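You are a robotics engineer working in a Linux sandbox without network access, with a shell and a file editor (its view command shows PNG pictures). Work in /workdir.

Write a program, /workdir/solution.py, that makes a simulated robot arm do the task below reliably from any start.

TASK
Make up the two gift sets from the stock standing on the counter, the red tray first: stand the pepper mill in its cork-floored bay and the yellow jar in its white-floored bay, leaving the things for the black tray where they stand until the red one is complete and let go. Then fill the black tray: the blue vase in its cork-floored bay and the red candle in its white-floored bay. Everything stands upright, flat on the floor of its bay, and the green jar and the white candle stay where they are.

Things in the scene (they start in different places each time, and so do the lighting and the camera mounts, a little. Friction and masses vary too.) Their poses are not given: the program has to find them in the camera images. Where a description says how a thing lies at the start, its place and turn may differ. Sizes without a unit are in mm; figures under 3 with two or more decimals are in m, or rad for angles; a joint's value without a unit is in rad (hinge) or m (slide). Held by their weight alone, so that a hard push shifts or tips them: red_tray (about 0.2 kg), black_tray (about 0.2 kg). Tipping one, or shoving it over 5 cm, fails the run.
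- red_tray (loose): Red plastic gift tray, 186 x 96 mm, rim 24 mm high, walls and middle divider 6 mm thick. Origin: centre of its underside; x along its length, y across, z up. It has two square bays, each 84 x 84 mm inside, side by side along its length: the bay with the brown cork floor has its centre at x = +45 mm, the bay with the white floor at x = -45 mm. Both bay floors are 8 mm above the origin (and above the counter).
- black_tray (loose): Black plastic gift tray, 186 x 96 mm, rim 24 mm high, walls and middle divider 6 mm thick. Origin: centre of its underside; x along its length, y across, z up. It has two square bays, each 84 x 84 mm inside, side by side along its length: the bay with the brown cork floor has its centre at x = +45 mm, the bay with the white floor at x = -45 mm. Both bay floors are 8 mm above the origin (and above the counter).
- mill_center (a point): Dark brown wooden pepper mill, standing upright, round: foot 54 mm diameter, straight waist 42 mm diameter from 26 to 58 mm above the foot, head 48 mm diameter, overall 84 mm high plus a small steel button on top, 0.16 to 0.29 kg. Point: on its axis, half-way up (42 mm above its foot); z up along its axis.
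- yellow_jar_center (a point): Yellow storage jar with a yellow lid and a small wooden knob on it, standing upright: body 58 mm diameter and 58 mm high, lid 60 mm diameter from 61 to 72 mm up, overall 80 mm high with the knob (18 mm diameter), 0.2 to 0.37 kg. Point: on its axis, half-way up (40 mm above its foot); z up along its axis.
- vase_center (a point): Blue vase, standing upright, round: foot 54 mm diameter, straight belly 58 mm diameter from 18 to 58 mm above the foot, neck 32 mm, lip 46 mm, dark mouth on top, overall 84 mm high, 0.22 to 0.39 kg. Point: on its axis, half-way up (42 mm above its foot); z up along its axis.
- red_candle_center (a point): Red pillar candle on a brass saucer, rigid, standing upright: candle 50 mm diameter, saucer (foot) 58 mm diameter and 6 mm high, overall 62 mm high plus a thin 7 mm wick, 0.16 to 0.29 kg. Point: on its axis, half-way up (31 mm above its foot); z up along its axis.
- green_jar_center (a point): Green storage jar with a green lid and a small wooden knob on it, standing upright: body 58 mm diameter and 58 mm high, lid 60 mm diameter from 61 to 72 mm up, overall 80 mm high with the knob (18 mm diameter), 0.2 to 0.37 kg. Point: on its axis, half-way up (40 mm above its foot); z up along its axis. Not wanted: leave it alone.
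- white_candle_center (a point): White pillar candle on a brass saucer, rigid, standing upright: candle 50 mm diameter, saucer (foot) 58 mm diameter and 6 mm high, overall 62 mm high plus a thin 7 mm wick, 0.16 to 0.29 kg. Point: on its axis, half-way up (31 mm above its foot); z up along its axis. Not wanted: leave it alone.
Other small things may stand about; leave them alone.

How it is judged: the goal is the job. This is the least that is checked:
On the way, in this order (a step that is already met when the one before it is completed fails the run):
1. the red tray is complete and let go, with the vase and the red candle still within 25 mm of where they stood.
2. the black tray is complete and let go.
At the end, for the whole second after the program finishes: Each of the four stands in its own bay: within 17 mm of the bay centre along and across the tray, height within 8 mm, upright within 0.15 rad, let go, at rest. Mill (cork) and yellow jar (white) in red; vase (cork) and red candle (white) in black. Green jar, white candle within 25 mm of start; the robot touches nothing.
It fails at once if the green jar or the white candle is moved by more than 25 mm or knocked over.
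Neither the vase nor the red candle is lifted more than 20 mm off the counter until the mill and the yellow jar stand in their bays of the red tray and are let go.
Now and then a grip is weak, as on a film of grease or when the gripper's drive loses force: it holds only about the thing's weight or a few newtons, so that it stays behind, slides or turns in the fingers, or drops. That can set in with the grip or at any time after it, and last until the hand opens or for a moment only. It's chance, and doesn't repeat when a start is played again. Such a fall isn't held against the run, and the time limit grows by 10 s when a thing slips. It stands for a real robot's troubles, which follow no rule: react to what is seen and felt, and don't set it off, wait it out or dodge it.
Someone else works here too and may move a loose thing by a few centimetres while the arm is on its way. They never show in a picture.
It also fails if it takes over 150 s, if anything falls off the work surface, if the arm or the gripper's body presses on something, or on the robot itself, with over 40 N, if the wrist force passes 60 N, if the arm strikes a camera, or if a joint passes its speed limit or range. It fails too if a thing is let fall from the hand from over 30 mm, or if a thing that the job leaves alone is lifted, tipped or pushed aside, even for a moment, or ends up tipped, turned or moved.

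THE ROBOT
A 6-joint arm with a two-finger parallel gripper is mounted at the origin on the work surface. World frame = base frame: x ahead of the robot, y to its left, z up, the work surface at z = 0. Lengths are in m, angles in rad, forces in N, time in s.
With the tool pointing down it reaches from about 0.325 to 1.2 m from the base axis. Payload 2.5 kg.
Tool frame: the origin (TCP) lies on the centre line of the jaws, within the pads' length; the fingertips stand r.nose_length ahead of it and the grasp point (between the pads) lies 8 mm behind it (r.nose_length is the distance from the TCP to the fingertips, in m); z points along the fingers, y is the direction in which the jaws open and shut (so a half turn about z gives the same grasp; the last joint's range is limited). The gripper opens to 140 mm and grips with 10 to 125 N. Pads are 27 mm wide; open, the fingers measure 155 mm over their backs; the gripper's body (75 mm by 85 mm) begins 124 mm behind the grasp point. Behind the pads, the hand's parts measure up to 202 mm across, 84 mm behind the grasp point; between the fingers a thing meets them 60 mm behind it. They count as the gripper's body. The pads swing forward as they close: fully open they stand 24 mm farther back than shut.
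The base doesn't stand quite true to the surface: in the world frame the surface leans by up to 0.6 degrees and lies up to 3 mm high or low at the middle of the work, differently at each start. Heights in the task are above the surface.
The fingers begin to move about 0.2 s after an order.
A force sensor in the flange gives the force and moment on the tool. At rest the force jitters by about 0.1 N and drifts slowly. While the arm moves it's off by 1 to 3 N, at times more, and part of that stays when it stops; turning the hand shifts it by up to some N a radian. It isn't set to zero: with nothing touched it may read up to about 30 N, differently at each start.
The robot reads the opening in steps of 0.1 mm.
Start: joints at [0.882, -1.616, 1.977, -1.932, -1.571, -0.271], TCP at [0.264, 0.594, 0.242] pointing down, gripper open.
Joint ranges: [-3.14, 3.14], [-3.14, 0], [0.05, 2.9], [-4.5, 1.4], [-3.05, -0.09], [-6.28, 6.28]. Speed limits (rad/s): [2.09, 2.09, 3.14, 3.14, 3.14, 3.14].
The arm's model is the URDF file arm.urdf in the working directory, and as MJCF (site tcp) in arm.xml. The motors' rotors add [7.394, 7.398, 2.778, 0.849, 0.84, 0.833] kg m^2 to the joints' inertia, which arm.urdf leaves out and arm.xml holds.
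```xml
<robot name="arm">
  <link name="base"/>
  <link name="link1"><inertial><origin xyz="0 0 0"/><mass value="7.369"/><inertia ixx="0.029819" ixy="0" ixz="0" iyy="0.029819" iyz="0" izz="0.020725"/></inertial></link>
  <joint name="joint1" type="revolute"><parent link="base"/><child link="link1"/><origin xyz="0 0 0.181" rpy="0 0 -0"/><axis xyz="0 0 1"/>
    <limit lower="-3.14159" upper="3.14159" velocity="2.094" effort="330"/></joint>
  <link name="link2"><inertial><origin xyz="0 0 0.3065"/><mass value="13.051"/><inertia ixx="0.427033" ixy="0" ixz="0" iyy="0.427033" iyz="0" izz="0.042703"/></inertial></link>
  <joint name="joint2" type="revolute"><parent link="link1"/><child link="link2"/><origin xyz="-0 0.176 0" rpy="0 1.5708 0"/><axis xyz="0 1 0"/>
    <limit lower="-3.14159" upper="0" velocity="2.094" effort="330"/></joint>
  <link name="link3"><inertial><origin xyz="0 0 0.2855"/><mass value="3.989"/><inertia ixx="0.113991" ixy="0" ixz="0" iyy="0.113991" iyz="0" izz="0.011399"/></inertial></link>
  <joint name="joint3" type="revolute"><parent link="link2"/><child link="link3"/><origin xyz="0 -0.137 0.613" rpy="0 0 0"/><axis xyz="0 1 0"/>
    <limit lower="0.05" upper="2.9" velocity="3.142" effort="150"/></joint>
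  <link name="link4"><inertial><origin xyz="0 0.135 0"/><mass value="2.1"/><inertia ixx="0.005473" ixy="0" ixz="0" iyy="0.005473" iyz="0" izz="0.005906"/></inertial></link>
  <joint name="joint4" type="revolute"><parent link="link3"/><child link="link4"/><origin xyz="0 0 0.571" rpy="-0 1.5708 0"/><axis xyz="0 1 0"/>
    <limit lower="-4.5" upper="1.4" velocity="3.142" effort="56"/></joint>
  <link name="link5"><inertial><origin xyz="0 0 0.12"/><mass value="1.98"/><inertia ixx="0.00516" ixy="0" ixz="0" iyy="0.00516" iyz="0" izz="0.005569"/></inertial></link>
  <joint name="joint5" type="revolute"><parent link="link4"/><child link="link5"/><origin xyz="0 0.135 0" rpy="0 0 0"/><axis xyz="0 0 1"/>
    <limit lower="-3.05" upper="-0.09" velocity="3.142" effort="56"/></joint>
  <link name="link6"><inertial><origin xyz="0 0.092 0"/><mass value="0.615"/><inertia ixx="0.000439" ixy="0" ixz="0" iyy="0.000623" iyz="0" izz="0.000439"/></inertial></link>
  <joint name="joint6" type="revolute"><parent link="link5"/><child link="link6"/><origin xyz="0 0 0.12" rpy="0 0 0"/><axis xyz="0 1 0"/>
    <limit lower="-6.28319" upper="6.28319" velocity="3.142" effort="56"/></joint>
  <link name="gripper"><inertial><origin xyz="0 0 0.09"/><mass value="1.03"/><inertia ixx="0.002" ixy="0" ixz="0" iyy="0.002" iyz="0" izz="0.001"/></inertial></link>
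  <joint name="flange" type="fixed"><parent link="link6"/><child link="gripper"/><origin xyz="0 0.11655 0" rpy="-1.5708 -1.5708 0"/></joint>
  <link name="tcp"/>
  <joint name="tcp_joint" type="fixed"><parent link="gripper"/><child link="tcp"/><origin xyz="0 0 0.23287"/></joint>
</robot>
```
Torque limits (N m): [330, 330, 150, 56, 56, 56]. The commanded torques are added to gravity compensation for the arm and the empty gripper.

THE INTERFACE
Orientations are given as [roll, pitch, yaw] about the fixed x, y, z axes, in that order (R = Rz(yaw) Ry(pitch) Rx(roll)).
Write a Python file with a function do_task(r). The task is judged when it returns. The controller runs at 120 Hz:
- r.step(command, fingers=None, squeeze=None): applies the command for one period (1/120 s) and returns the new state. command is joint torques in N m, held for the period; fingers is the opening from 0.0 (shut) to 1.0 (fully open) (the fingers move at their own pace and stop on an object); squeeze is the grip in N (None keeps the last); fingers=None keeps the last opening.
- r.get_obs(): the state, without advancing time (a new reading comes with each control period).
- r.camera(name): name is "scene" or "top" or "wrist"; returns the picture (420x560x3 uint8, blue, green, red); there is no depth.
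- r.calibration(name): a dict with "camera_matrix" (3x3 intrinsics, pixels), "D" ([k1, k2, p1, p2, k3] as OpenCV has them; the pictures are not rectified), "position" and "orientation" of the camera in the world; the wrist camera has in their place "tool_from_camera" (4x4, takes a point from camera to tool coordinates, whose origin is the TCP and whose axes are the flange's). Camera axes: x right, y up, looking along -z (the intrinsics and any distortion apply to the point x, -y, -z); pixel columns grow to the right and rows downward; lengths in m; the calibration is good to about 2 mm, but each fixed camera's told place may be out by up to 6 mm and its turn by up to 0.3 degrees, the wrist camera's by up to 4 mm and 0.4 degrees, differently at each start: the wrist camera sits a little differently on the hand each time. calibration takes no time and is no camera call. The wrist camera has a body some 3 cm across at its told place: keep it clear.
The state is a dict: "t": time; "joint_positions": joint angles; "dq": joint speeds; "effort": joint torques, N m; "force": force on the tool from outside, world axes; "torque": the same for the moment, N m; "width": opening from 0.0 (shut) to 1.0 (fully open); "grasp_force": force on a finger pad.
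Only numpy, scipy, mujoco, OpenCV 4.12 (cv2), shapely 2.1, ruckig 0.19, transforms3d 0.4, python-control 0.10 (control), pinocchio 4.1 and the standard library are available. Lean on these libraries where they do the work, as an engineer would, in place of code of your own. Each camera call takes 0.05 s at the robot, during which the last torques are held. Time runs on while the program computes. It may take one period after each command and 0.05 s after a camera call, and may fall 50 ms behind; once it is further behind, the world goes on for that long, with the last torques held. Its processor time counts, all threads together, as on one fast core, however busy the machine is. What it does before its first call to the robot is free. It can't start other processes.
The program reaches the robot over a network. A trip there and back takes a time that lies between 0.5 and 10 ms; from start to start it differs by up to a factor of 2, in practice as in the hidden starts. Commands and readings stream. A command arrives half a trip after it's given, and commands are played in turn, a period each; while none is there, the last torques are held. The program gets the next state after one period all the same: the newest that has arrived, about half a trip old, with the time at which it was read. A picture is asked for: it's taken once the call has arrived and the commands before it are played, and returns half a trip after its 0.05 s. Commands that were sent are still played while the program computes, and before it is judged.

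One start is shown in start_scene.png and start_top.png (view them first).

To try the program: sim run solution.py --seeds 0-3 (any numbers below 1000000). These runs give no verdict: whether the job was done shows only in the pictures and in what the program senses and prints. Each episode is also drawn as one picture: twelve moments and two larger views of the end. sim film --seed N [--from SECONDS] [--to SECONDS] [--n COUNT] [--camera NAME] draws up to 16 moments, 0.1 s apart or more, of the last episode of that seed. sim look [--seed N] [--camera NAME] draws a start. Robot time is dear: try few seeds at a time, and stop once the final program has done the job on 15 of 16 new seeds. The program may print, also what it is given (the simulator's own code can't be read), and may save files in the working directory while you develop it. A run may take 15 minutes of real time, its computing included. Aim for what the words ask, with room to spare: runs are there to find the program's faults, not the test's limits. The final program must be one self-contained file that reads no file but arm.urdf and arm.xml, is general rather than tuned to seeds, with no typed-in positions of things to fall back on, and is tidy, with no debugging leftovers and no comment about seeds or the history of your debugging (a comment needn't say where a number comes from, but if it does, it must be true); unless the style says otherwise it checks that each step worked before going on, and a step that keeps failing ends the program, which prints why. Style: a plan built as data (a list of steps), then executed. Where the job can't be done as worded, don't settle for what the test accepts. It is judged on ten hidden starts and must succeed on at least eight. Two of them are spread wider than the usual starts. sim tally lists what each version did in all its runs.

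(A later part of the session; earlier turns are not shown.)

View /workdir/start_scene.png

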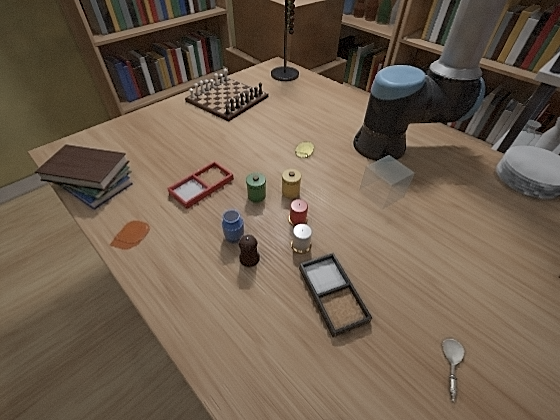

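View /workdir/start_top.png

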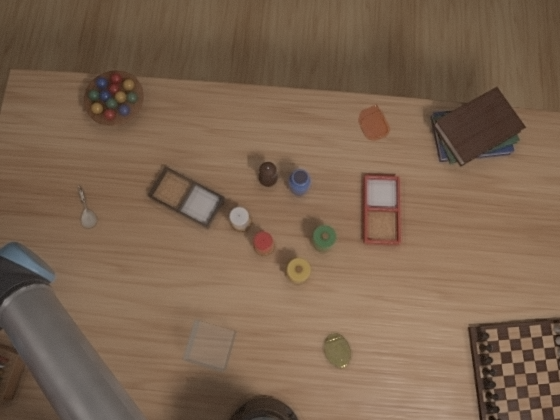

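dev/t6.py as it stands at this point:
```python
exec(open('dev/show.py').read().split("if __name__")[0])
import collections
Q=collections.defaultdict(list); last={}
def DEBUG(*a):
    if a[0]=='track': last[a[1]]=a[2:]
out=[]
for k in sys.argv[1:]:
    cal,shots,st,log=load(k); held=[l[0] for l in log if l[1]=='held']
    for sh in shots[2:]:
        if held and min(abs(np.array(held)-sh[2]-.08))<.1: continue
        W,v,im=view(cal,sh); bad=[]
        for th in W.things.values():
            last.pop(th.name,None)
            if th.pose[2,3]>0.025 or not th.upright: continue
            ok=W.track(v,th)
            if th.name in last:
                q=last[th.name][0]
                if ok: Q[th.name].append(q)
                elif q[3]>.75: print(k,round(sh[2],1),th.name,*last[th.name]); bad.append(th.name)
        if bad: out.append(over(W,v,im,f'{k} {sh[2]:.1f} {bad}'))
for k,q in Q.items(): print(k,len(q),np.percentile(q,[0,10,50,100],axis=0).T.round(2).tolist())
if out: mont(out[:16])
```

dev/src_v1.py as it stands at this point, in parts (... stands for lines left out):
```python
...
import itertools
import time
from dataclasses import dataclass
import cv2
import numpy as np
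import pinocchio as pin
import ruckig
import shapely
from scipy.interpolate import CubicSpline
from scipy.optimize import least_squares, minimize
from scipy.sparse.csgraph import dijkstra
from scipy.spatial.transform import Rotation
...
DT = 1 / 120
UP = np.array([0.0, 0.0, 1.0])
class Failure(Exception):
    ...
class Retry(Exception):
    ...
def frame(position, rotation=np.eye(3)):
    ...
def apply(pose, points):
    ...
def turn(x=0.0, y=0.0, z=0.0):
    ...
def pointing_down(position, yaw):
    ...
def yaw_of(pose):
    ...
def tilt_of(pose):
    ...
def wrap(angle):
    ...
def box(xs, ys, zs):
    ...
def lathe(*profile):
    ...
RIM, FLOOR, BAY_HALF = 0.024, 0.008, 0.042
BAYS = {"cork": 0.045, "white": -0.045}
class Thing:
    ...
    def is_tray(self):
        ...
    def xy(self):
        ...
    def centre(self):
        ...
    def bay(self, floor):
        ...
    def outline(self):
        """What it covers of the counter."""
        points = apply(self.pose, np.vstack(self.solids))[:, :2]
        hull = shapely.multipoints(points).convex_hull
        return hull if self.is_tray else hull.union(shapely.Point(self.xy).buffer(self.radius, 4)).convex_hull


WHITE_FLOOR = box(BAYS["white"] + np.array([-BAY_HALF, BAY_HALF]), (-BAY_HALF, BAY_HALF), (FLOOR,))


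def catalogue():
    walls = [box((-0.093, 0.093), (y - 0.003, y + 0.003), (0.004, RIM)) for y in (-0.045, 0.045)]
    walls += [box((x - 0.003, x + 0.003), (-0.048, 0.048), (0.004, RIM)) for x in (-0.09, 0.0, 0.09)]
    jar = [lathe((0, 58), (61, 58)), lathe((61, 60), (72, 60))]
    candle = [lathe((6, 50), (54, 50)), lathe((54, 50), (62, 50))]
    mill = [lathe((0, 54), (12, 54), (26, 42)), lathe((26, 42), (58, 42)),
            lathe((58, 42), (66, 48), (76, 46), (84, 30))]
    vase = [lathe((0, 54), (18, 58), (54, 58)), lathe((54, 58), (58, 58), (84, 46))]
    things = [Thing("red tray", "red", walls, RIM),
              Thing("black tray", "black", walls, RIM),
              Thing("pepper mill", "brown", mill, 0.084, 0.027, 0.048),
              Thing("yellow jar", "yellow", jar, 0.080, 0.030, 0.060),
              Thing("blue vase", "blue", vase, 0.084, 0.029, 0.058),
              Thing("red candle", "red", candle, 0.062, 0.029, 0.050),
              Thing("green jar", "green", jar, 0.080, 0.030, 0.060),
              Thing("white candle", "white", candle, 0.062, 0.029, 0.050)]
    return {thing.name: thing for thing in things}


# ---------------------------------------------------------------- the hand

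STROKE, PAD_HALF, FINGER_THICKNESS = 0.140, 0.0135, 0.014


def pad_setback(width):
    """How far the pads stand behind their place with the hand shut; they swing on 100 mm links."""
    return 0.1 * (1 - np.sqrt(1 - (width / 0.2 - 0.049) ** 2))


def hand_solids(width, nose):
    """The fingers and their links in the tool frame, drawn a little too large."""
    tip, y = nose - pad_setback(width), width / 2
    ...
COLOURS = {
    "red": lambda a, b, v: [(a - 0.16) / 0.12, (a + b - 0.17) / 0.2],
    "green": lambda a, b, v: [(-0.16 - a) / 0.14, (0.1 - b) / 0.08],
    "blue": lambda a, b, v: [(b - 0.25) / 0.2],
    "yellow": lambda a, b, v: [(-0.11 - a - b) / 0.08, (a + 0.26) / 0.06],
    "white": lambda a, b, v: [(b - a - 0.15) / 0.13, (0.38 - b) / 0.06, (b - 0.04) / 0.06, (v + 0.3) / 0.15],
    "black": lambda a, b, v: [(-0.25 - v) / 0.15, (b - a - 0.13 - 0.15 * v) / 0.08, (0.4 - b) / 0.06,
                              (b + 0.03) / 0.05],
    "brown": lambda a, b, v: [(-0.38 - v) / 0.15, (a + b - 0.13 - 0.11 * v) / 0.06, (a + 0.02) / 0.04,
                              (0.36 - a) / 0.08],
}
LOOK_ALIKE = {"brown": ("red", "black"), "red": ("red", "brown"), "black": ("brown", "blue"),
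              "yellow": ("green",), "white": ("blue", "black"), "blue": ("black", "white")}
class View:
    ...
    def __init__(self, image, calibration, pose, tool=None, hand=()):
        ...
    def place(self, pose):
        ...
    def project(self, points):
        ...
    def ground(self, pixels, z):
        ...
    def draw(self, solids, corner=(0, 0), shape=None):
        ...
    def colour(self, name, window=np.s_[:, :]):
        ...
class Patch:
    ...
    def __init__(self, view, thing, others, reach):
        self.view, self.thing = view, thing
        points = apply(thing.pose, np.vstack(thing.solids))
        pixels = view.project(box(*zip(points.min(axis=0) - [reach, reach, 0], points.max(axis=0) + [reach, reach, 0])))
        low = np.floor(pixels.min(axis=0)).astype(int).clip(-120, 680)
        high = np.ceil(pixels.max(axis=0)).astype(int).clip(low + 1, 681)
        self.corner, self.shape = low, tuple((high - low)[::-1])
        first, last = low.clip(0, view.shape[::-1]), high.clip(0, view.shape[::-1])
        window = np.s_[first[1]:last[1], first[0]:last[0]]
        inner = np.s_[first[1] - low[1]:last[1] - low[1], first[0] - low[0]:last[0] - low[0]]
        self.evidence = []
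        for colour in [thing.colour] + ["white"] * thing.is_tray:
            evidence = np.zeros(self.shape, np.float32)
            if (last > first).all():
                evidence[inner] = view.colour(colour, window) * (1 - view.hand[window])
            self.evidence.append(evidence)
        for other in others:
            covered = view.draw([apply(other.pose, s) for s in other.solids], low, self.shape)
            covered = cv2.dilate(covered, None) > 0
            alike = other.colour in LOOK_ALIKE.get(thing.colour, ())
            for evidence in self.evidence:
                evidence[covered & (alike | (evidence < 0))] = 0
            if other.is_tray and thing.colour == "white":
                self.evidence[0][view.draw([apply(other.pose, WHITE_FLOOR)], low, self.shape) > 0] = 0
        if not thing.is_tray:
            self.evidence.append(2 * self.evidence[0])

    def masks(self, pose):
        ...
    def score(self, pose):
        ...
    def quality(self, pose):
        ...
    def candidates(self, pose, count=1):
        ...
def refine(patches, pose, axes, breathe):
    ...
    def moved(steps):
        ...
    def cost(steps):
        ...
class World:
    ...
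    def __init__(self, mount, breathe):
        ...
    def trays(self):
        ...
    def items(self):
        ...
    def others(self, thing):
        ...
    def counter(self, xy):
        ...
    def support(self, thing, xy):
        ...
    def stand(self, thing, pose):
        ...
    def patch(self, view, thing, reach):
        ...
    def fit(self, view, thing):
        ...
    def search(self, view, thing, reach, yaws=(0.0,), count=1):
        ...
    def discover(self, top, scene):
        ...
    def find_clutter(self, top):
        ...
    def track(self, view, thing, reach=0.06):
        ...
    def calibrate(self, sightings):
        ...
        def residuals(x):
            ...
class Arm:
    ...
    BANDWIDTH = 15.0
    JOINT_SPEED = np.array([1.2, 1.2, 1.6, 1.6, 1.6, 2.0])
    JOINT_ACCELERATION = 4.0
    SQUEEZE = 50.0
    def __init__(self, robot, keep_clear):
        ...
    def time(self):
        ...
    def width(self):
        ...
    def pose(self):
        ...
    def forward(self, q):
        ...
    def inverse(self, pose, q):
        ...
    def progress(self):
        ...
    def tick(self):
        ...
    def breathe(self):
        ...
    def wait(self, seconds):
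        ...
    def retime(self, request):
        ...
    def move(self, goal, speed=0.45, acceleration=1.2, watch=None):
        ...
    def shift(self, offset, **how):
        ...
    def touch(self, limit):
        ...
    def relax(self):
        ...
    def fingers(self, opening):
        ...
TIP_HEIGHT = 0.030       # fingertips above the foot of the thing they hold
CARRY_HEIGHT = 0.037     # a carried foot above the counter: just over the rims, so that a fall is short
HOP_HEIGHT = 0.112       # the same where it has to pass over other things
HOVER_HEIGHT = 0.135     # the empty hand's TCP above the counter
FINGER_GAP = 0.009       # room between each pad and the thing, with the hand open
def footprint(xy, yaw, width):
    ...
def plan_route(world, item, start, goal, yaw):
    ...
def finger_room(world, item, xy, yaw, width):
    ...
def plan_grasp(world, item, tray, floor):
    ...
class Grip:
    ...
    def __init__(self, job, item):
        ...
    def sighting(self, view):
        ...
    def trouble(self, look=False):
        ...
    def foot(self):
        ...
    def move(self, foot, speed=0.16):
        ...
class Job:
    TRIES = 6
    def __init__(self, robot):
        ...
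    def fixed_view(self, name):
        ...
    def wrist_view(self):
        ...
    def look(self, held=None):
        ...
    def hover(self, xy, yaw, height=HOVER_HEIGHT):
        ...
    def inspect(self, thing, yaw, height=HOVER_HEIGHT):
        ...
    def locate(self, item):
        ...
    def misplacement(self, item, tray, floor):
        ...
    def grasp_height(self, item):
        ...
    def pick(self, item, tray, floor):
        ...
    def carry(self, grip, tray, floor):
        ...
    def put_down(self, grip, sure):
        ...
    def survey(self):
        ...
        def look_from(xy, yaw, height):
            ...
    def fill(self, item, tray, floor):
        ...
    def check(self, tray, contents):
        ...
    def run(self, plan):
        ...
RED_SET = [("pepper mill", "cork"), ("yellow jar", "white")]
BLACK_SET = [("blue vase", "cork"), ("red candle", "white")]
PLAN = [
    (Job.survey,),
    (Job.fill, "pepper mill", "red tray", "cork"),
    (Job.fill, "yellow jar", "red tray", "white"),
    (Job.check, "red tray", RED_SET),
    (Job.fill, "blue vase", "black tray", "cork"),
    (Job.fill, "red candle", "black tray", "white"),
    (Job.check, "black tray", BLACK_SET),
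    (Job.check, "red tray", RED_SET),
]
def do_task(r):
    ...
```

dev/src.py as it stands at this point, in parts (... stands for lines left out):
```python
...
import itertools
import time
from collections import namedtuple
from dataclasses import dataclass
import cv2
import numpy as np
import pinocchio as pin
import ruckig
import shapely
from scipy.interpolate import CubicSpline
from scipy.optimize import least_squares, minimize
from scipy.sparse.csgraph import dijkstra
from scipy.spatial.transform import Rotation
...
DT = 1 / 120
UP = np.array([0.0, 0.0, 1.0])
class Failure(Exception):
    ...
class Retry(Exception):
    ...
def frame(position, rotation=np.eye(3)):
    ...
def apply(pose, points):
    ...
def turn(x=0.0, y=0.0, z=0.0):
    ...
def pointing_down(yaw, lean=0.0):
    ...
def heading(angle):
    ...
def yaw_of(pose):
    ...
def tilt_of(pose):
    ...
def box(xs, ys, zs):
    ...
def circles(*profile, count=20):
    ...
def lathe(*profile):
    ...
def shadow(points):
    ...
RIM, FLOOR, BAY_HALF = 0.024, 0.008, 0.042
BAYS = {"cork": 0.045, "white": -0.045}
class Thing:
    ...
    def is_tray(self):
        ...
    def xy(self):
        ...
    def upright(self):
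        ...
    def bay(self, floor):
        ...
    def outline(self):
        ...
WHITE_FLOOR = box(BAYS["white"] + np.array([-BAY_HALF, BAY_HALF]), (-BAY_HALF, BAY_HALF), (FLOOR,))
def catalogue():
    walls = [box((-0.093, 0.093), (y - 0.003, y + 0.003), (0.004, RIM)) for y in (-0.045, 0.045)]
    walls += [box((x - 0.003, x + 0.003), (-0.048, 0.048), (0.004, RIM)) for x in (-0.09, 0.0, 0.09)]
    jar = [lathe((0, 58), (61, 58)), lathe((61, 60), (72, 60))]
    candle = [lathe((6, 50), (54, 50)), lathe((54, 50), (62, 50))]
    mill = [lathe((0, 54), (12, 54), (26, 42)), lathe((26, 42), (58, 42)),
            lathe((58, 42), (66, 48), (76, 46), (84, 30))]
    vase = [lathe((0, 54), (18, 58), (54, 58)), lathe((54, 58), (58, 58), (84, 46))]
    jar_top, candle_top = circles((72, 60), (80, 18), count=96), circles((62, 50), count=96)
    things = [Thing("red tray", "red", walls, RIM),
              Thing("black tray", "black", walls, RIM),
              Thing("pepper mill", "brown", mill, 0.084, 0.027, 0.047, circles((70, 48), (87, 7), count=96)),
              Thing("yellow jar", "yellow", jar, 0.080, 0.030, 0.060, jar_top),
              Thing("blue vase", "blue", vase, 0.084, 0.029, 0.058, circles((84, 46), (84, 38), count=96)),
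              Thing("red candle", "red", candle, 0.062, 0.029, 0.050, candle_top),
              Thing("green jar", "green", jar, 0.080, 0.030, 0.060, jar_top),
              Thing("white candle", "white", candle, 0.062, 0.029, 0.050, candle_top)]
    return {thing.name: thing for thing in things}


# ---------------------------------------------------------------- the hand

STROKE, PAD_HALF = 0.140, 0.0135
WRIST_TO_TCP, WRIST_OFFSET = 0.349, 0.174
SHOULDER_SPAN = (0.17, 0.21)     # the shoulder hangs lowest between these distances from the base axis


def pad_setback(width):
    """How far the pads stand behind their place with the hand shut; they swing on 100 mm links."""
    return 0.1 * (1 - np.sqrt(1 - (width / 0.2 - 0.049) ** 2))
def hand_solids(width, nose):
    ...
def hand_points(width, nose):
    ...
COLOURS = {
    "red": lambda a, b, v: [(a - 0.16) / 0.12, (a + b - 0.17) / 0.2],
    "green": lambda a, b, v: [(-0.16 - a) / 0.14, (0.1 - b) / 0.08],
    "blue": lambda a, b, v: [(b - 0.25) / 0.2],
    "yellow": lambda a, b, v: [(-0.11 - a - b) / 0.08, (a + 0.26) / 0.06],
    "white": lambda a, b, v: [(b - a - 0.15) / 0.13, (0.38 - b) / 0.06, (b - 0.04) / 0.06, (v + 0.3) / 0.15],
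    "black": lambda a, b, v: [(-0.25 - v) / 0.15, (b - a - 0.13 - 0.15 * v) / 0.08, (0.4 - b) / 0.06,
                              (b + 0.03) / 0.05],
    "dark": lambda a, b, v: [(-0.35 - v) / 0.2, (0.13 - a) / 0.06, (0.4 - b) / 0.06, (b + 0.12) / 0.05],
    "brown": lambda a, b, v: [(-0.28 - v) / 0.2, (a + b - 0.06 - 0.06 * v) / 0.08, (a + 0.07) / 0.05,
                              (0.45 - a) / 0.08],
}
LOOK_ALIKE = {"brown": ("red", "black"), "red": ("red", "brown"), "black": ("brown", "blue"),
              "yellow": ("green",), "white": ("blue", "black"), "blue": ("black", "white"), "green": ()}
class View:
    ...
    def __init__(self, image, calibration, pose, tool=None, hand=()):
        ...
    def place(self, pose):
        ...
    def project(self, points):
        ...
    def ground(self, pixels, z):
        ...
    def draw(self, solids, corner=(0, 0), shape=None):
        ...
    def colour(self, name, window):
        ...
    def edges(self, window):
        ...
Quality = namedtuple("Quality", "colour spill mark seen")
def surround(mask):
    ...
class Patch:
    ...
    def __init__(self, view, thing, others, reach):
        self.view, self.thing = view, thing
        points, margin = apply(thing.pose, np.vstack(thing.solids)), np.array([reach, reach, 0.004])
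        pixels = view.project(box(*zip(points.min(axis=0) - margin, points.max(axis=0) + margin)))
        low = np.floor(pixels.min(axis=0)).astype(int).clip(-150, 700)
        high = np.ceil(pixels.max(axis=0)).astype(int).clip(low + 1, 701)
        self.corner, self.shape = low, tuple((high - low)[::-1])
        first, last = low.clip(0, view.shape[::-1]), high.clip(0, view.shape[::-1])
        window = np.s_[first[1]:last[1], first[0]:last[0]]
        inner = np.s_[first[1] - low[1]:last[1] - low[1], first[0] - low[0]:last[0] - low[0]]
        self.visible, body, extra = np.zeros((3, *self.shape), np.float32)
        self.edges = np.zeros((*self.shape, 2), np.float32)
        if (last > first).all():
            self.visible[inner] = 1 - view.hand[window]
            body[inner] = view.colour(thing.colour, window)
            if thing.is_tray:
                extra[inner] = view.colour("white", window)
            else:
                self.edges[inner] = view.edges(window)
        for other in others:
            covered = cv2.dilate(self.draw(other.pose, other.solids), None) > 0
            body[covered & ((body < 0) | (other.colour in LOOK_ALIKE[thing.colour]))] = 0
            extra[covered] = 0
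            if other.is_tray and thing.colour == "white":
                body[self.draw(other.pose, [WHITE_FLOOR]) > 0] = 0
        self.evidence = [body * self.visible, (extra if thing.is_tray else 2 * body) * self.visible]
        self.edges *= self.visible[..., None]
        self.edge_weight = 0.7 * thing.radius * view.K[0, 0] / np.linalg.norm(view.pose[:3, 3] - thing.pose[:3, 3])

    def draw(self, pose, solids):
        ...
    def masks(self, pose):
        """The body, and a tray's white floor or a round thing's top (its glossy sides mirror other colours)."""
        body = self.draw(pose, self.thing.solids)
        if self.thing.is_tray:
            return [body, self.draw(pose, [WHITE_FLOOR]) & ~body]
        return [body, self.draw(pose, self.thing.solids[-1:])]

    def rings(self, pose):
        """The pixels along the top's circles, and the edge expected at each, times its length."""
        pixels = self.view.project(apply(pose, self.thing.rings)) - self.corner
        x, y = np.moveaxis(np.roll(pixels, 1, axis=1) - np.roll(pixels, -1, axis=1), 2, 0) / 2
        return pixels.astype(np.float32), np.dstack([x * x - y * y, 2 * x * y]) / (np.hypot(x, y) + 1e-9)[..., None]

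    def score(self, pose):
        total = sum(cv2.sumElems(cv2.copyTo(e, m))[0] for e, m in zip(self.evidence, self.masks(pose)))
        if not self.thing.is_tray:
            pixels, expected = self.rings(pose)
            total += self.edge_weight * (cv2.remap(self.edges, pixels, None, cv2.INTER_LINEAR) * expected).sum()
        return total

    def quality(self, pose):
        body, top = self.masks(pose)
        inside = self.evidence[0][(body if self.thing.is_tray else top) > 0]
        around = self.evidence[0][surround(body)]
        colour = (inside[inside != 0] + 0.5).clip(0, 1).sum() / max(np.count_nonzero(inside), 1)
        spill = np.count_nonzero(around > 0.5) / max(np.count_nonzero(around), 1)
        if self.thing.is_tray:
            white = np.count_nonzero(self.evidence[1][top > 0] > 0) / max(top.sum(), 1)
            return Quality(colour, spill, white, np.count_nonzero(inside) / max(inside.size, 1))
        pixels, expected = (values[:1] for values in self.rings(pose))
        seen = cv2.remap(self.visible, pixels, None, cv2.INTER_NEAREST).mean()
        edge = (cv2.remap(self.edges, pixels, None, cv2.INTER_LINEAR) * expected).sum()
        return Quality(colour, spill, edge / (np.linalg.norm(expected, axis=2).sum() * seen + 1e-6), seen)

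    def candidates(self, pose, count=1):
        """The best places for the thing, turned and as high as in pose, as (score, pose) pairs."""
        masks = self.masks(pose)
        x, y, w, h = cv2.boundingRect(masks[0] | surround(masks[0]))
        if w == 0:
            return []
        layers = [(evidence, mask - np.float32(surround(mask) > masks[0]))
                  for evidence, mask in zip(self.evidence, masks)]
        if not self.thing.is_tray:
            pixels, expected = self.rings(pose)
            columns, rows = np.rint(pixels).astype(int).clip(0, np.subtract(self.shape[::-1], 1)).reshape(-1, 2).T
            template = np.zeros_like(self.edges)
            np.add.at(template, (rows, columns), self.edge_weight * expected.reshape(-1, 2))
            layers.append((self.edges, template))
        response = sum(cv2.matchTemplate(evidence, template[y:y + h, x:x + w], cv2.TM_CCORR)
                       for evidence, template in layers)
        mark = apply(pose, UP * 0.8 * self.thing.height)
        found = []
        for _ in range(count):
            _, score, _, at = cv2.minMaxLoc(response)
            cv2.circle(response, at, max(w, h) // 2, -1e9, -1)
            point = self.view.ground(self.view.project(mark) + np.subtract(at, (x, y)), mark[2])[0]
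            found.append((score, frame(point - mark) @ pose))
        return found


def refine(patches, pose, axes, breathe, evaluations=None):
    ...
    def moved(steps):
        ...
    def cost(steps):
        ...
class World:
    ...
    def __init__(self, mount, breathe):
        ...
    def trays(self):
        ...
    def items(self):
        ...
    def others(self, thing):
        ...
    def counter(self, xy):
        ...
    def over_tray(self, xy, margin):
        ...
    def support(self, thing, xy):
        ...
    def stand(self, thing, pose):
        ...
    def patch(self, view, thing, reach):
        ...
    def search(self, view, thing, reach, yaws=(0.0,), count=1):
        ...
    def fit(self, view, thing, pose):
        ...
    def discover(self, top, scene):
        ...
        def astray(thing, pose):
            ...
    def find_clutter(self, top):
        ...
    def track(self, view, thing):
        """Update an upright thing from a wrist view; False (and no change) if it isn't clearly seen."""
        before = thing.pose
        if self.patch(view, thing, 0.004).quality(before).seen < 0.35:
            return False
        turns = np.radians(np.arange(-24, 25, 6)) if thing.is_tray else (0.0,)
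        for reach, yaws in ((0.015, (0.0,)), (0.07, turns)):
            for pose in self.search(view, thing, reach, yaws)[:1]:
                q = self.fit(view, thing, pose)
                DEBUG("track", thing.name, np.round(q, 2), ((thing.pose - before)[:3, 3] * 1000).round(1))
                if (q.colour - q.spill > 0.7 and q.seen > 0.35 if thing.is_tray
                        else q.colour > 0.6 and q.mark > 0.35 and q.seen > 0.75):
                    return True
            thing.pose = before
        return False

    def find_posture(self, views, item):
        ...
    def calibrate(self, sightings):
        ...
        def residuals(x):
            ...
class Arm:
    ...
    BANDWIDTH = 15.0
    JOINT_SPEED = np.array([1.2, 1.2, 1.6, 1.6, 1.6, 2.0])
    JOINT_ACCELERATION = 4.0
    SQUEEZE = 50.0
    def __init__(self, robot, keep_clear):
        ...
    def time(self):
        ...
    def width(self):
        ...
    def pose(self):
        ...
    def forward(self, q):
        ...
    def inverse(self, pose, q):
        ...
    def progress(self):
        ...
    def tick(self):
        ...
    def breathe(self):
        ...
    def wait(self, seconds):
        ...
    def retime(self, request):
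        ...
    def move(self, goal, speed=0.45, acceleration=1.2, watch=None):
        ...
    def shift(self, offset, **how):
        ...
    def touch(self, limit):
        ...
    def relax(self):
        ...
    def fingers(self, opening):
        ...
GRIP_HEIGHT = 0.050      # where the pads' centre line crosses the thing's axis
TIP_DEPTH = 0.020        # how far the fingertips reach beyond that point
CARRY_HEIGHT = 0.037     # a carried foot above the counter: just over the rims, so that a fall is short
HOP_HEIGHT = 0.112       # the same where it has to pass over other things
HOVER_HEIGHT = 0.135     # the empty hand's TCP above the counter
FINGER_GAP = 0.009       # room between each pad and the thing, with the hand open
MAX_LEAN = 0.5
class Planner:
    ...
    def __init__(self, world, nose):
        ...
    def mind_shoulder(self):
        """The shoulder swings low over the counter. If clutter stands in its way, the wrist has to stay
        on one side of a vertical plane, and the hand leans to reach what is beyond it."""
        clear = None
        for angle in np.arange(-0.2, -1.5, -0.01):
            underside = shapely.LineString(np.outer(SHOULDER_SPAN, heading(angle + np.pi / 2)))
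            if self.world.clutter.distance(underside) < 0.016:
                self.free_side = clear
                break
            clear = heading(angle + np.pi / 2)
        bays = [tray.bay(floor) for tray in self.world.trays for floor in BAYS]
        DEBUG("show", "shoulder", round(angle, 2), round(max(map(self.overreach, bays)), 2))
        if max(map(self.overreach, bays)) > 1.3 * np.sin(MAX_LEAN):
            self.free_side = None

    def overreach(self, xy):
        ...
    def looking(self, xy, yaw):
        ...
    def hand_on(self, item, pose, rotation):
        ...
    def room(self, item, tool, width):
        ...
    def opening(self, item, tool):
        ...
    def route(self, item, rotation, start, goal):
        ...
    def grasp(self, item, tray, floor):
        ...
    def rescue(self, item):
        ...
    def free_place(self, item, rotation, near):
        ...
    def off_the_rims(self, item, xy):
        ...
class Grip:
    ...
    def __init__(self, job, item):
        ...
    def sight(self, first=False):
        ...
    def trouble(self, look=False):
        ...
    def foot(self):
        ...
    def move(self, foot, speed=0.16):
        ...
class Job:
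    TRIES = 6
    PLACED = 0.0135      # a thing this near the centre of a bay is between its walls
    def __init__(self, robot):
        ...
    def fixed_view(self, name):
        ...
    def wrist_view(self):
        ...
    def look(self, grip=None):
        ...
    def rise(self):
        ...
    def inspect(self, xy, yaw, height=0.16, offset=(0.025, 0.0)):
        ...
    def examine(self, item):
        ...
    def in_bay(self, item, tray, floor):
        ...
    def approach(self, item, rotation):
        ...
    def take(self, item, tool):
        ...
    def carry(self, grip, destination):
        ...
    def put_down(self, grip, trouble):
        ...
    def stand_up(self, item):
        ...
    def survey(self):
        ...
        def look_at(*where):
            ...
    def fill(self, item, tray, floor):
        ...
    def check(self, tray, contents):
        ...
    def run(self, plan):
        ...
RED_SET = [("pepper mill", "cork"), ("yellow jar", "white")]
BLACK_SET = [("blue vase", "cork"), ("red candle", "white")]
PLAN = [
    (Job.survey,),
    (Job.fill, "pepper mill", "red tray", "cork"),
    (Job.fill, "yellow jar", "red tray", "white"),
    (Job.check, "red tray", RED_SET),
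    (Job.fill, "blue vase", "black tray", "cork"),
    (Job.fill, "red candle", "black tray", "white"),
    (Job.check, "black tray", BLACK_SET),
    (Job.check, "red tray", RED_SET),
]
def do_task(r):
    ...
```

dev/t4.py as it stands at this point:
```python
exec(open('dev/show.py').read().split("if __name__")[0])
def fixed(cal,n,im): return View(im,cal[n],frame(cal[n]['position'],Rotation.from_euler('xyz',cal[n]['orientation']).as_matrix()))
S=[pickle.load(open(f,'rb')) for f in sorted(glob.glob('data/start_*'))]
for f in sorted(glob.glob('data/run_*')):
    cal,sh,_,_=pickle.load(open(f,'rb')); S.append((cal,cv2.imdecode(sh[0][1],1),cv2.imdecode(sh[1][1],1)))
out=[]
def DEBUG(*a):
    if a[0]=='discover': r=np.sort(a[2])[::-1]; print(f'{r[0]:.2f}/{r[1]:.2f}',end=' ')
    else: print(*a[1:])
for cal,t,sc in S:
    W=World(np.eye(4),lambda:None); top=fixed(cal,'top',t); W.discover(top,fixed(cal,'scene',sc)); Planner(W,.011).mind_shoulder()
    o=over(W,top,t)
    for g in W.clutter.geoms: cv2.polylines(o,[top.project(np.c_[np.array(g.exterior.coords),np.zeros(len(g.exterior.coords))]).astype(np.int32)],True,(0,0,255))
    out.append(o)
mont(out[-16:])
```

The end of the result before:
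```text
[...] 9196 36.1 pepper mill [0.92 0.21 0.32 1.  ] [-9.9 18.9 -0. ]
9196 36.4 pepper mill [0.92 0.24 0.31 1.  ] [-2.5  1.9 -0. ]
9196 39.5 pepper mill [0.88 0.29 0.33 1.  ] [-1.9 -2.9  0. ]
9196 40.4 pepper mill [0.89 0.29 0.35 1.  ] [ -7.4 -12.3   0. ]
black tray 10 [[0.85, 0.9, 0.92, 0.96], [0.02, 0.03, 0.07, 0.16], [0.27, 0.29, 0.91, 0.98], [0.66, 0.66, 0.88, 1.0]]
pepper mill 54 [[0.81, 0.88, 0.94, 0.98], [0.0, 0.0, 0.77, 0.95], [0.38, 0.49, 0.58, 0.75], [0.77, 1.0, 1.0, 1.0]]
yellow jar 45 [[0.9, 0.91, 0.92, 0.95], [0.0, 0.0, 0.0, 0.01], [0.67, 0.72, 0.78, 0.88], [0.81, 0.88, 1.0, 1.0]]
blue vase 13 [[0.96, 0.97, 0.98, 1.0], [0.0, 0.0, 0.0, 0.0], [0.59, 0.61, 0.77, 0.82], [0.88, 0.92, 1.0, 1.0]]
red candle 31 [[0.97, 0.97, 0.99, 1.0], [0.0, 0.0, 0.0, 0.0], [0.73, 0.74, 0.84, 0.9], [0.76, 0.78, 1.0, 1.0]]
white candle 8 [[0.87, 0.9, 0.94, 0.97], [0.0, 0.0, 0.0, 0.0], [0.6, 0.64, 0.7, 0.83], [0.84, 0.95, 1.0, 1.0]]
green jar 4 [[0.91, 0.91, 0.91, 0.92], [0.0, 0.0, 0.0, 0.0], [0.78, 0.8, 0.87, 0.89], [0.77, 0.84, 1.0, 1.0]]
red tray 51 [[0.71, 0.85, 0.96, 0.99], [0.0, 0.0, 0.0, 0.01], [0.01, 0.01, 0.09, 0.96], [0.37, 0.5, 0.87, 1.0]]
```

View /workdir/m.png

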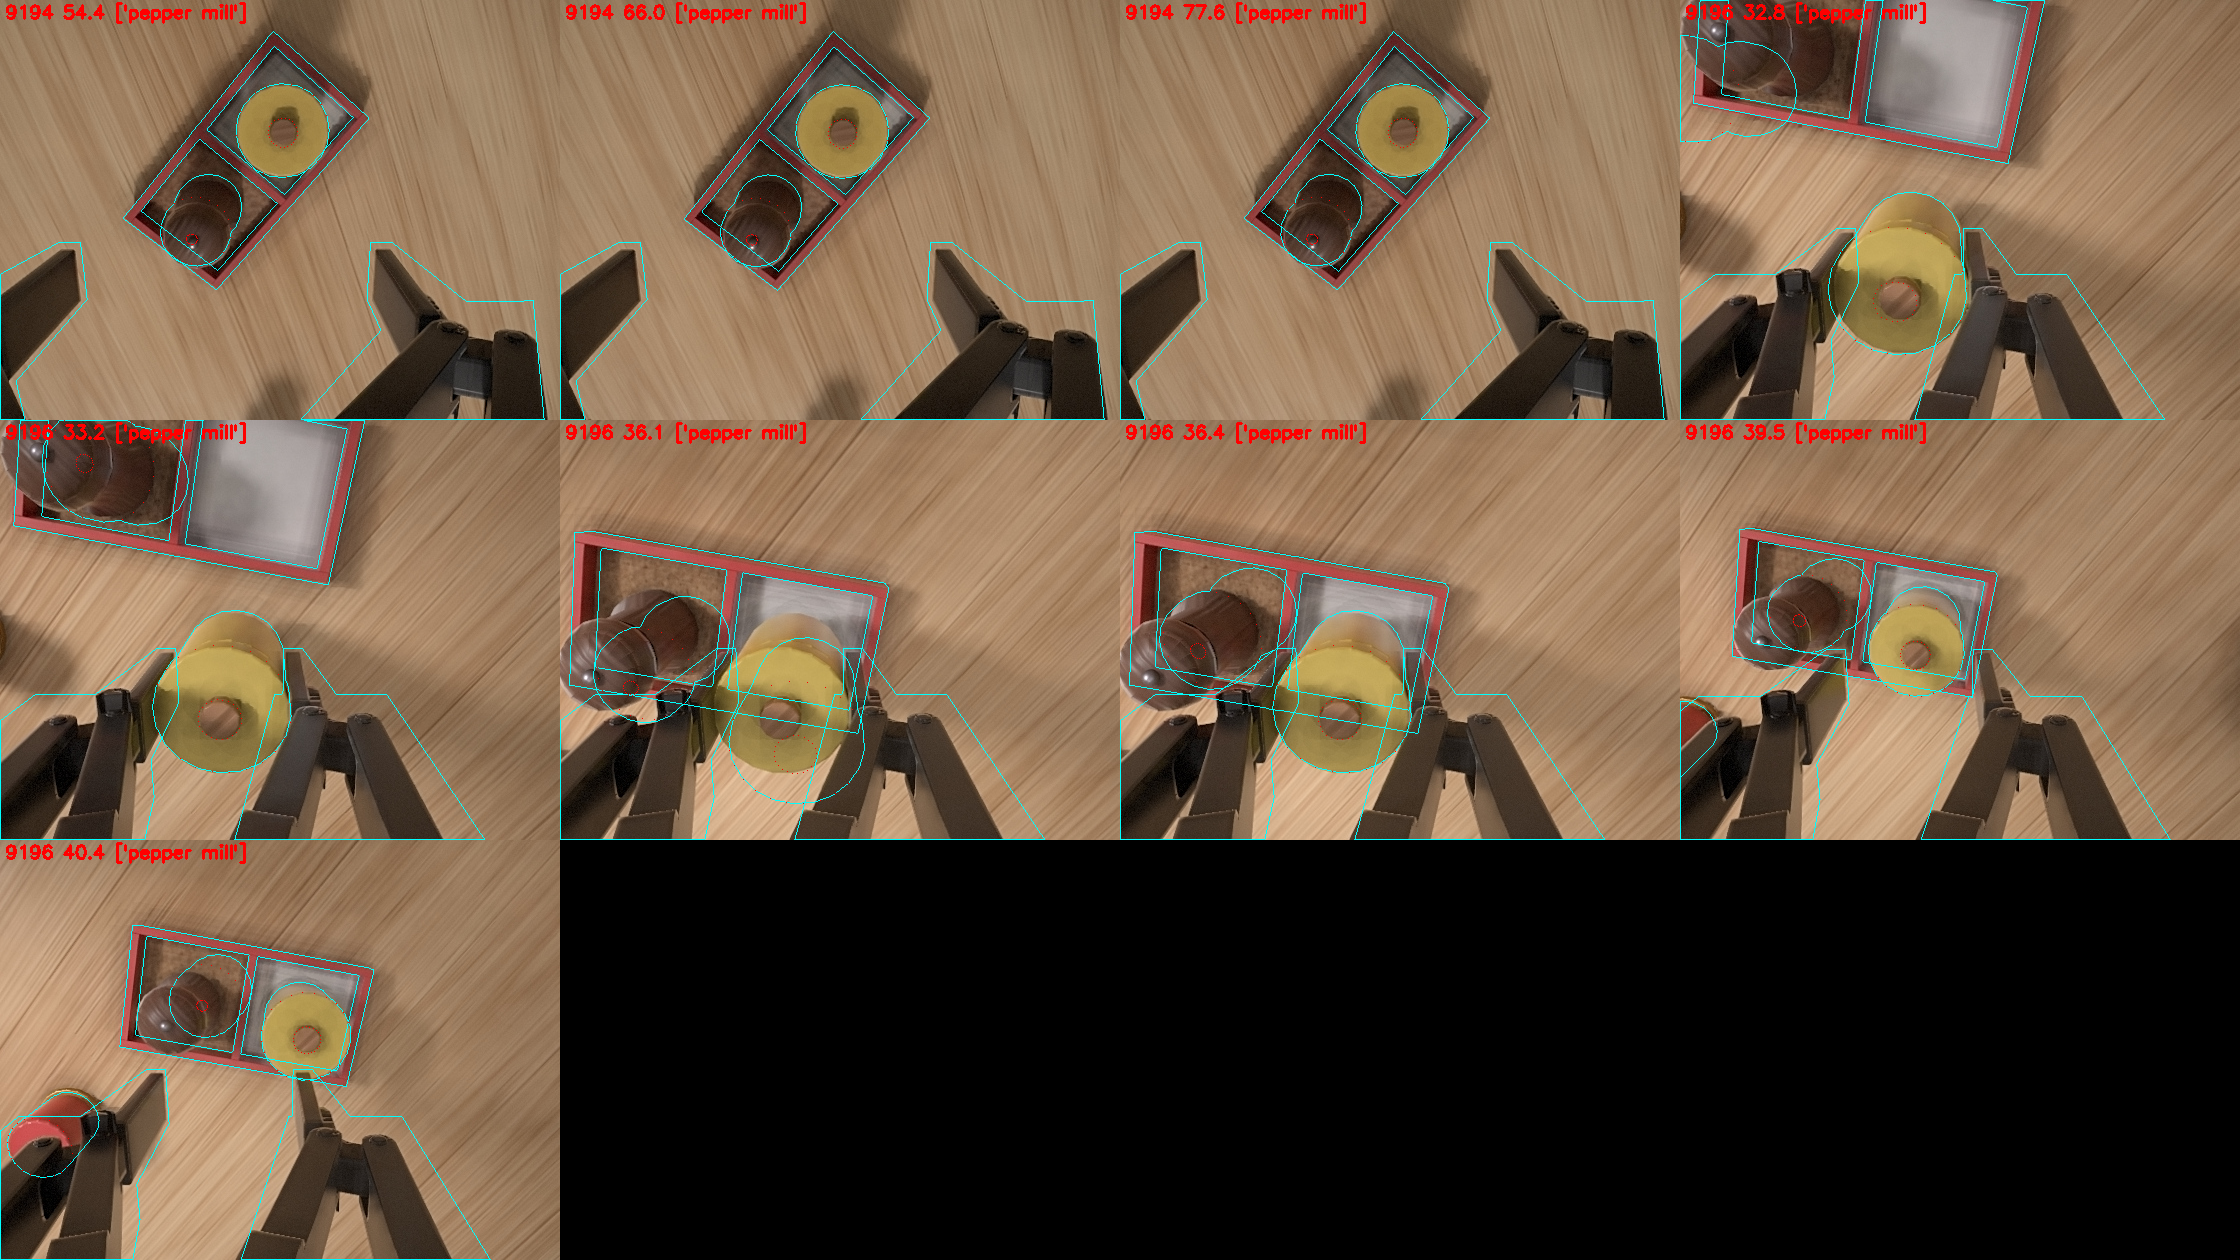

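```bash
cd /workdir; python3 - <<'EOF'
exec(open('dev/ed.py').read())
rep('''            if other.is_tray and thing.colour == "white":
                body[self.draw(other.pose, [WHITE_FLOOR]) > 0] = 0
''','''            if other.is_tray and thing.colour in FLOORS:
                body[self.draw(other.pose, [FLOORS[thing.colour]]) > 0] = 0
''')
between("WHITE_FLOOR = box","\n\ndef catalogue",'''FLOORS = {colour: box((BAYS[floor] - BAY_HALF, BAYS[floor] + BAY_HALF), (-BAY_HALF, BAY_HALF), (FLOOR,))
          for colour, floor in (("brown", "cork"), ("white", "white"))}
''')
rep("[WHITE_FLOOR]",'[FLOORS["white"]]')
rep("colour = (inside[inside != 0] + 0.5).clip(0, 1).sum() / max(np.count_nonzero(inside), 1)","colour = 1 - (0.5 - inside[inside != 0]).clip(0, 1).sum() / max(np.count_nonzero(inside), 0.5 * inside.size, 1)")
rep('''        return pixels.astype(np.float32), np.dstack([x * x - y * y, 2 * x * y]) / (np.hypot(x, y) + 1e-9)[..., None]''',
'''        length = np.hypot(x, y) + 1e-9
        weight = np.sqrt(length[0].sum() / length.sum(axis=1, keepdims=True))    # small circles count extra
        return pixels.astype(np.float32), np.dstack([x * x - y * y, 2 * x * y]) * (weight / length)[..., None]''')
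rep("pixels, expected = (values[:1] for values in self.rings(pose))\n        seen = cv2.remap(self.visible, pixels, None, cv2.INTER_NEAREST).mean()","pixels, expected = self.rings(pose)\n        seen = cv2.remap(self.visible, pixels, None, cv2.INTER_NEAREST)")
rep("edge / (np.linalg.norm(expected, axis=2).sum() * seen + 1e-6), seen)","edge / ((np.linalg.norm(expected, axis=2) * seen).sum() + 1e-6), seen[0].mean())")
between("        clear = None\n","        bays = [tray.bay",'''        angles = np.arange(-0.3, -1.5, -0.01)
        gaps = shapely.distance(self.world.clutter, shapely.points(SHOULDER_OFFSET * heading(angles + np.pi / 2).T))
        if not gaps.min() < 0.05:
            return
        angle = angles[gaps < gaps.min() + 0.007].max()
        self.free_side = heading(angle + np.pi / 2)
''')
between("WRIST_TO_TCP, WRIST_OFFSET =","\n\ndef pad_setback","WRIST_TO_TCP, WRIST_OFFSET, SHOULDER_OFFSET = 0.349, 0.174, 0.17\n")
save()
EOF
python3 dev/t4.py | cut -c80-
cat > dev/t7.py <<'EOF'
exec(open('dev/show.py').read().split("if __name__")[0])
def DEBUG(*a):pass
for name,par,mk in (('pepper mill',[70,48,87,7],lambda x:circles(x[:2],x[2:],count=96)),('blue vase',[84,46,84,38],lambda x:circles((84,x[1]),(84,x[3]),count=96)),('yellow jar',[72,60,80,18],lambda x:circles((72,x[1]),x[2:],count=96))):
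  P=[]
  for k in ('9194','9196','9201'):
    cal,shots,st,log=load(k)
    for sh in [s for s in shots[2:] if s[3][2,3]>.1][:22]:
        W,v,im=view(cal,sh); th=W.things[name]
        if th.pose[2,3]<0.025 and W.track(v,th): P.append((W.patch(v,th,.01),th.pose))
  print(name,len(P))
  def f(x):
    t=[]
    for p,pose in P:
        p.thing.rings=mk(x); t.append(p.quality(refine([p],pose,(0,1),lambda:None,25)).mark)
    return np.mean(t)
  x=np.array(par,float); best=f(x); print(best)
  for it in range(2):
    for i in (3,2,1,0):
      for d in (-2,-1,1,2):
        y=x.copy(); y[i]+=d*(1 if i%2==0 else .5); s=f(y)
        if s>best+1e-4: best,x=s,y
  print(x,best)
EOF
python3 dev/t7.py
```

```text
 shoulder -0.83 0.0
 shoulder -0.78 0.31
 shoulder -0.82 0.09
 shoulder -0.76 0.43
 shoulder -0.82 0.46
 shoulder -0.79 0.09
 shoulder -0.79 0.1
 shoulder -0.77 0.0
 shoulder -0.79 0.0
 shoulder -0.85 0.24
 shoulder -0.74 0.6
 shoulder -0.81 0.06
 shoulder -0.77 0.47
 shoulder -0.82 0.32
 shoulder -0.81 0.44
pepper mill 35
0.5988565560453141
[71.  45.5 89.   4. ] 0.7457479972012605
blue vase 8
0.8442951452302278
[84.  44.5 84.  38. ] 0.8615993486440636
yellow jar 27
0.7701728106876705
[72.  59.  80.  16.5] 0.7999490442370794
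```

```bash
cd /workdir; python3 - <<'EOF'
exec(open('dev/ed.py').read())
rep("circles((70, 48), (87, 7)","circles((71, 46), (88, 6)")
rep("circles((84, 46), (84, 38)","circles((84, 45), (84, 38)")
rep("circles((72, 60), (80, 18)","circles((72, 59.5), (80, 17)")
rep("gaps.min() + 0.007","gaps.min() + 0.005")
rep("q.mark > 0.35","q.mark > 0.4")
save()
EOF
python3 dev/t6.py 9194 9196 9201 | cut -c1-200;  cat dev/src.py dev/rec.py > dev/run.py; time sim run dev/run.py --seeds 3-6
```

```text
9196 24.5 pepper mill [1.   0.21 0.36 1.  ] [-10.5 -31.    0. ]
9196 36.1 pepper mill [0.93 0.   0.38 0.78] [-16.7  -5.2   0. ]
9196 36.4 pepper mill [0.93 0.   0.39 0.78] [ -9.5 -22.3   0. ]
black tray 10 [[0.85, 0.9, 0.92, 0.96], [0.02, 0.03, 0.07, 0.16], [0.27, 0.29, 0.91, 0.98], [0.66, 0.66, 0.88, 1.0]]
pepper mill 58 [[0.8, 0.87, 1.0, 1.0], [0.0, 0.0, 0.0, 0.01], [0.61, 0.67, 0.71, 0.82], [0.77, 1.0, 1.0, 1.0]]
yellow jar 47 [[0.9, 0.91, 0.92, 0.95], [0.0, 0.0, 0.0, 0.0], [0.69, 0.76, 0.79, 0.87], [0.76, 0.84, 1.0, 1.0]]
blue vase 13 [[0.97, 0.97, 0.98, 1.0], [0.0, 0.0, 0.0, 0.0], [0.67, 0.68, 0.86, 0.88], [0.89, 0.92, 1.0, 1.0]]
red candle 31 [[0.97, 0.97, 0.99, 1.0], [0.0, 0.0, 0.0, 0.0], [0.73, 0.74, 0.84, 0.9], [0.76, 0.78, 1.0, 1.0]]
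white candle 8 [[0.87, 0.9, 0.94, 0.97], [0.0, 0.0, 0.0, 0.0], [0.6, 0.64, 0.7, 0.83], [0.84, 0.95, 1.0, 1.0]]
green jar 4 [[0.91, 0.91, 0.91, 0.92], [0.0, 0.0, 0.0, 0.0], [0.83, 0.84, 0.9, 0.92], [0.77, 0.84, 1.0, 1.0]]
red tray 52 [[0.71, 0.86, 0.96, 0.99], [0.0, 0.0, 0.0, 0.04], [0.01, 0.01, 0.1, 0.96], [0.37, 0.5, 0.86, 1.0]]
seed 3: ran (92.63 s, 0.55 s of it while the program computed)
  peaks (forces smoothed over 0.04 s; joint_speed as a share of its limit): {'wrist_N': 12.21, 'joint_speed': 0.63}; upsets: ['mill was moved 25 mm at 2.3 s']
  printed:
    1.4 show shoulder -0.84 0.29
    9.1 calib [-0.4  0.2  0.1  0.8  0.5  0.  -0.  -0.1 -0.3] rms 0.31 13
    11.9 grasp pepper mill yaw -2.62 lean 0.03 room 0.049
    13.4 off [-0.5  0.1]
    14.0 show trouble the grip on the pepper mill gave way [ 0.479  0.169 -0.   ] 0.046376 9.329138970008259
    14.4 down None height -7.1
    19.6 show posture [(42449, np.float64(0.04), array([ 0.479,  0.167, -0.003]))] [[0.9, 0.0, 0.73, 1.0], [0.91, 0.0, 0.82, 1.0], [0.91, 0.0, 0.75, 1.0]]
    19.6 s, fill, try 1: the grip on the pepper mill gave way
    21.2 grasp pepper mill yaw -2.62 lean 0.03 room 0.0485
    22.8 off [-0.3  0.2]
    32.1 down the hand met something height -0.8
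       in bay pepper mill [0.9 0.3]
    36.2 grasp yellow jar yaw -2.79 lean 0.31 room 0.0203
    37.8 off [-0.3  0.2]
    38.5 show trouble the grip on the yellow jar gave way [0.621 0.013 0.002] 0.058888 18.383395853452384
    38.9 down None height -6.9
    44.1 show posture [(69798, np.float64(0.01), array([ 0.621,  0.012, -0.001]))] [[0.92, 0.0, 0.79, 1.0], [0.93, 0.0, 0.79, 1.0], [0.92, 0.0, 0.78, 1.0]]
    44.1 s, fill, try 1: the grip on the yellow jar gave way
    46.1 grasp yellow jar yaw -2.79 lean 0.31 room 0.0183
    47.7 off [-0.1  0.3]
    57.4 down the hand met something height -2.7
       in bay yellow jar [-0.1  0.2]
       in bay pepper mill [0.9 0.7]
       in bay yellow jar [0.3 0.4]
    62.9 grasp blue vase yaw 1.57 lean 0.0 room 0.0568
    64.5 off [0.3 0.2]
    73.3 down the hand met something height 0.0
       in bay blue vase [-0.8  0.4]
    78.0 grasp red candle yaw -2.62 lean 0.0 room 0.0958
    79.5 off [-0.4  0.3]
    86.3 down the hand met something height 0.2
       in bay red candle [-1.7 -0.3]
       in bay blue vase [1.  0.5]
       in bay red candle [-1.4 -0.4]
       in bay pepper mill [0.7 0.6]
       in bay yellow jar [-0.   0.4]
    Both gift sets are made up.
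    data/run_15613538_757.pkl
seed 4: ran (45.92 s, 0.24 s of it while the program computed)
  peaks (forces smoothed over 0.04 s; joint_speed as a share of its limit): {'wrist_N': 9.9, 'joint_speed': 0.63}
  printed:
    1.3 show shoulder -0.82 0.42
    9.1 calib [-0.4  0.1  0.1 -0.   0.7  0.1 -0.  -0.8 -0.1] rms 0.61 12
    11.8 grasp pepper mill yaw 1.22 lean 0.0 room 0.1
    13.4 off [0.3 0.5]
    18.6 down the hand met something height 1.0
       in bay pepper mill [-0.2  1.4]
    23.1 grasp yellow jar yaw -2.97 lean 0.0 room 0.0755
    24.6 off [ 0. -0.]
    31.2 down the hand met something height -0.3
       in bay yellow jar [-1.3 -0.6]
       in bay pepper mill [1.9 1.4]
       in bay yellow jar [-0.8 -0.3]
    35.9 grasp blue vase yaw -2.44 lean 0.42 room 0.0
    35.9 s, fill, try 1: there is no room for the fingers beside the blue vase
    37.7 grasp blue vase yaw -2.44 lean 0.43 room 0.0
    37.7 s, fill, try 2: there is no room for the fingers beside the blue vase
    39.4 grasp blue vase yaw -2.44 lean 0.43 room 0.0
    39.4 s, fill, try 3: there is no room for the fingers beside the blue vase
    41.1 grasp blue vase yaw -2.44 lean 0.43 room 0.0
    41.1 s, fill, try 4: there is no room for the fingers beside the blue vase
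    42.8 grasp blue vase yaw -2.44 lean 0.43 room 0.0
    42.8 s, fill, try 5: there is no room for the fingers beside the blue vase
    44.5 grasp blue vase yaw -2.44 lean 0.43 room 0.0
    44.5 s, fill, try 6: there is no room for the fingers beside the blue vase
    Stopped: fill ['blue vase', 'black tray', 'cork'] keeps failing: there is no room for the fingers beside the blue vase
    data/run_15529711_758.pkl
seed 5: ran (78.86 s, 0.33 s of it while the program computed)
  peaks (forces smoothed over 0.04 s; joint_speed as a share of its limit): {'wrist_N': 18.91, 'joint_speed': 0.63}
  printed:
    1.5 show shoulder -0.79 0.43
    9.3 calib [-1.3 -1.8 -0.3 -3.1  2.   0.4 -0.2  0.4  0.7] rms 0.69 12
    12.2 grasp pepper mill yaw -2.79 lean 0.49 room 0.0579
    13.7 off [-0.3  0.1]
    19.5 show trouble the pepper mill moved in the fingers [ 0.564 -0.275  0.037] 0.044744 49.29913408239372
    20.9 down the hand met something height -3.3
    26.1 show posture [(46720, np.float64(0.03), array([ 0.565, -0.277, -0.008]))] [[0.94, 0.0, 0.81, 1.0], [0.95, 0.0, 0.87, 1.0], [0.95, 0.0, 0.71, 1.0]]
    26.1 s, fill, try 1: the pepper mill moved in the fingers
    27.9 grasp pepper mill yaw -2.44 lean 0.44 room 0.0871
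    29.4 off [-0.4  0. ]
    35.5 down the hand met something height -1.1
       in bay pepper mill [-0.6 -0. ]
    40.0 grasp yellow jar yaw -1.92 lean 0.33 room 0.1
    41.6 off [-0.4 -0.3]
    49.2 down the hand met something height -1.5
       in bay yellow jar [-0.9  1.4]
       in bay pepper mill [-1.4 -0. ]
       in bay yellow jar [-0.2  1.1]
    54.3 grasp blue vase yaw 0.35 lean 0.0 room 0.035
    55.9 off [0.9 0.3]
    63.7 down the hand met something height 4.3
       in bay blue vase [1.5 0.6]
    68.7 grasp red candle yaw 2.97 lean 0.0 room 0.0
    68.7 s, fill, try 1: there is no room for the fingers beside the red candle
    70.4 grasp red candle yaw 2.97 lean 0.0 room 0.0
    70.4 s, fill, try 2: there is no room for the fingers beside the red candle
    72.2 grasp red candle yaw 2.97 lean 0.0 room 0.0
    72.2 s, fill, try 3: there is no room for the fingers beside the red candle
    73.9 grasp red candle yaw 2.97 lean 0.0 room 0.0
    73.9 s, fill, try 4: there is no room for the fingers beside the red candle
    75.6 grasp red candle yaw 2.97 lean 0.0 room 0.0
    75.6 s, fill, try 5: there is no room for the fingers beside the red candle
    77.4 grasp red candle yaw 2.97 lean 0.0 room 0.0
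    77.4 s, fill, try 6: there is no room for the fingers beside the red candle
    Stopped: fill ['red candle', 'black tray', 'white'] keeps failing: there is no room for the fingers beside the red candle
    data/run_15574394_760.pkl
seed 6: ran (23.79 s, 0.21 s of it while the program computed)
  peaks (forces smoothed over 0.04 s; joint_speed as a share of its limit): {'wrist_N': 1.96, 'joint_speed': 0.63}
  printed:
    1.4 show shoulder -0.83 0.1
    10.4 calib [-0.3  0.9 -1.1  2.5  4.   0.4  1.1 -1.6 -1.7] rms 0.49 13
    13.9 grasp pepper mill yaw 1.75 lean 0.0 room 0.0
    13.9 s, fill, try 1: there is no room for the fingers beside the pepper mill
    15.6 grasp pepper mill yaw 1.75 lean 0.0 room 0.0
    15.6 s, fill, try 2: there is no room for the fingers beside the pepper mill
    17.4 grasp pepper mill yaw 1.75 lean 0.0 room 0.0
    17.4 s, fill, try 3: there is no room for the fingers beside the pepper mill
    19.1 grasp pepper mill yaw 1.75 lean 0.0 room 0.0
    19.1 s, fill, try 4: there is no room for the fingers beside the pepper mill
    20.8 grasp pepper mill yaw 1.75 lean 0.0 room 0.0
    20.8 s, fill, try 5: there is no room for the fingers beside the pepper mill
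    22.5 grasp pepper mill yaw 1.75 lean 0.0 room 0.0
    22.5 s, fill, try 6: there is no room for the fingers beside the pepper mill
    Stopped: fill ['pepper mill', 'red tray', 'cork'] keeps failing: there is no room for the fingers beside the pepper mill
    data/run_15495653_761.pkl
seed 3 drawn, picture: /workdir/pics/film_25_3.png
seed 4 drawn, picture: /workdir/pics/film_25_4.png
seed 5 drawn, picture: /workdir/pics/film_25_5.png
seed 6 drawn, picture: /workdir/pics/film_25_6.png
4 run

real	2m29.041s
user	0m0.029s
sys	0m0.004s
```

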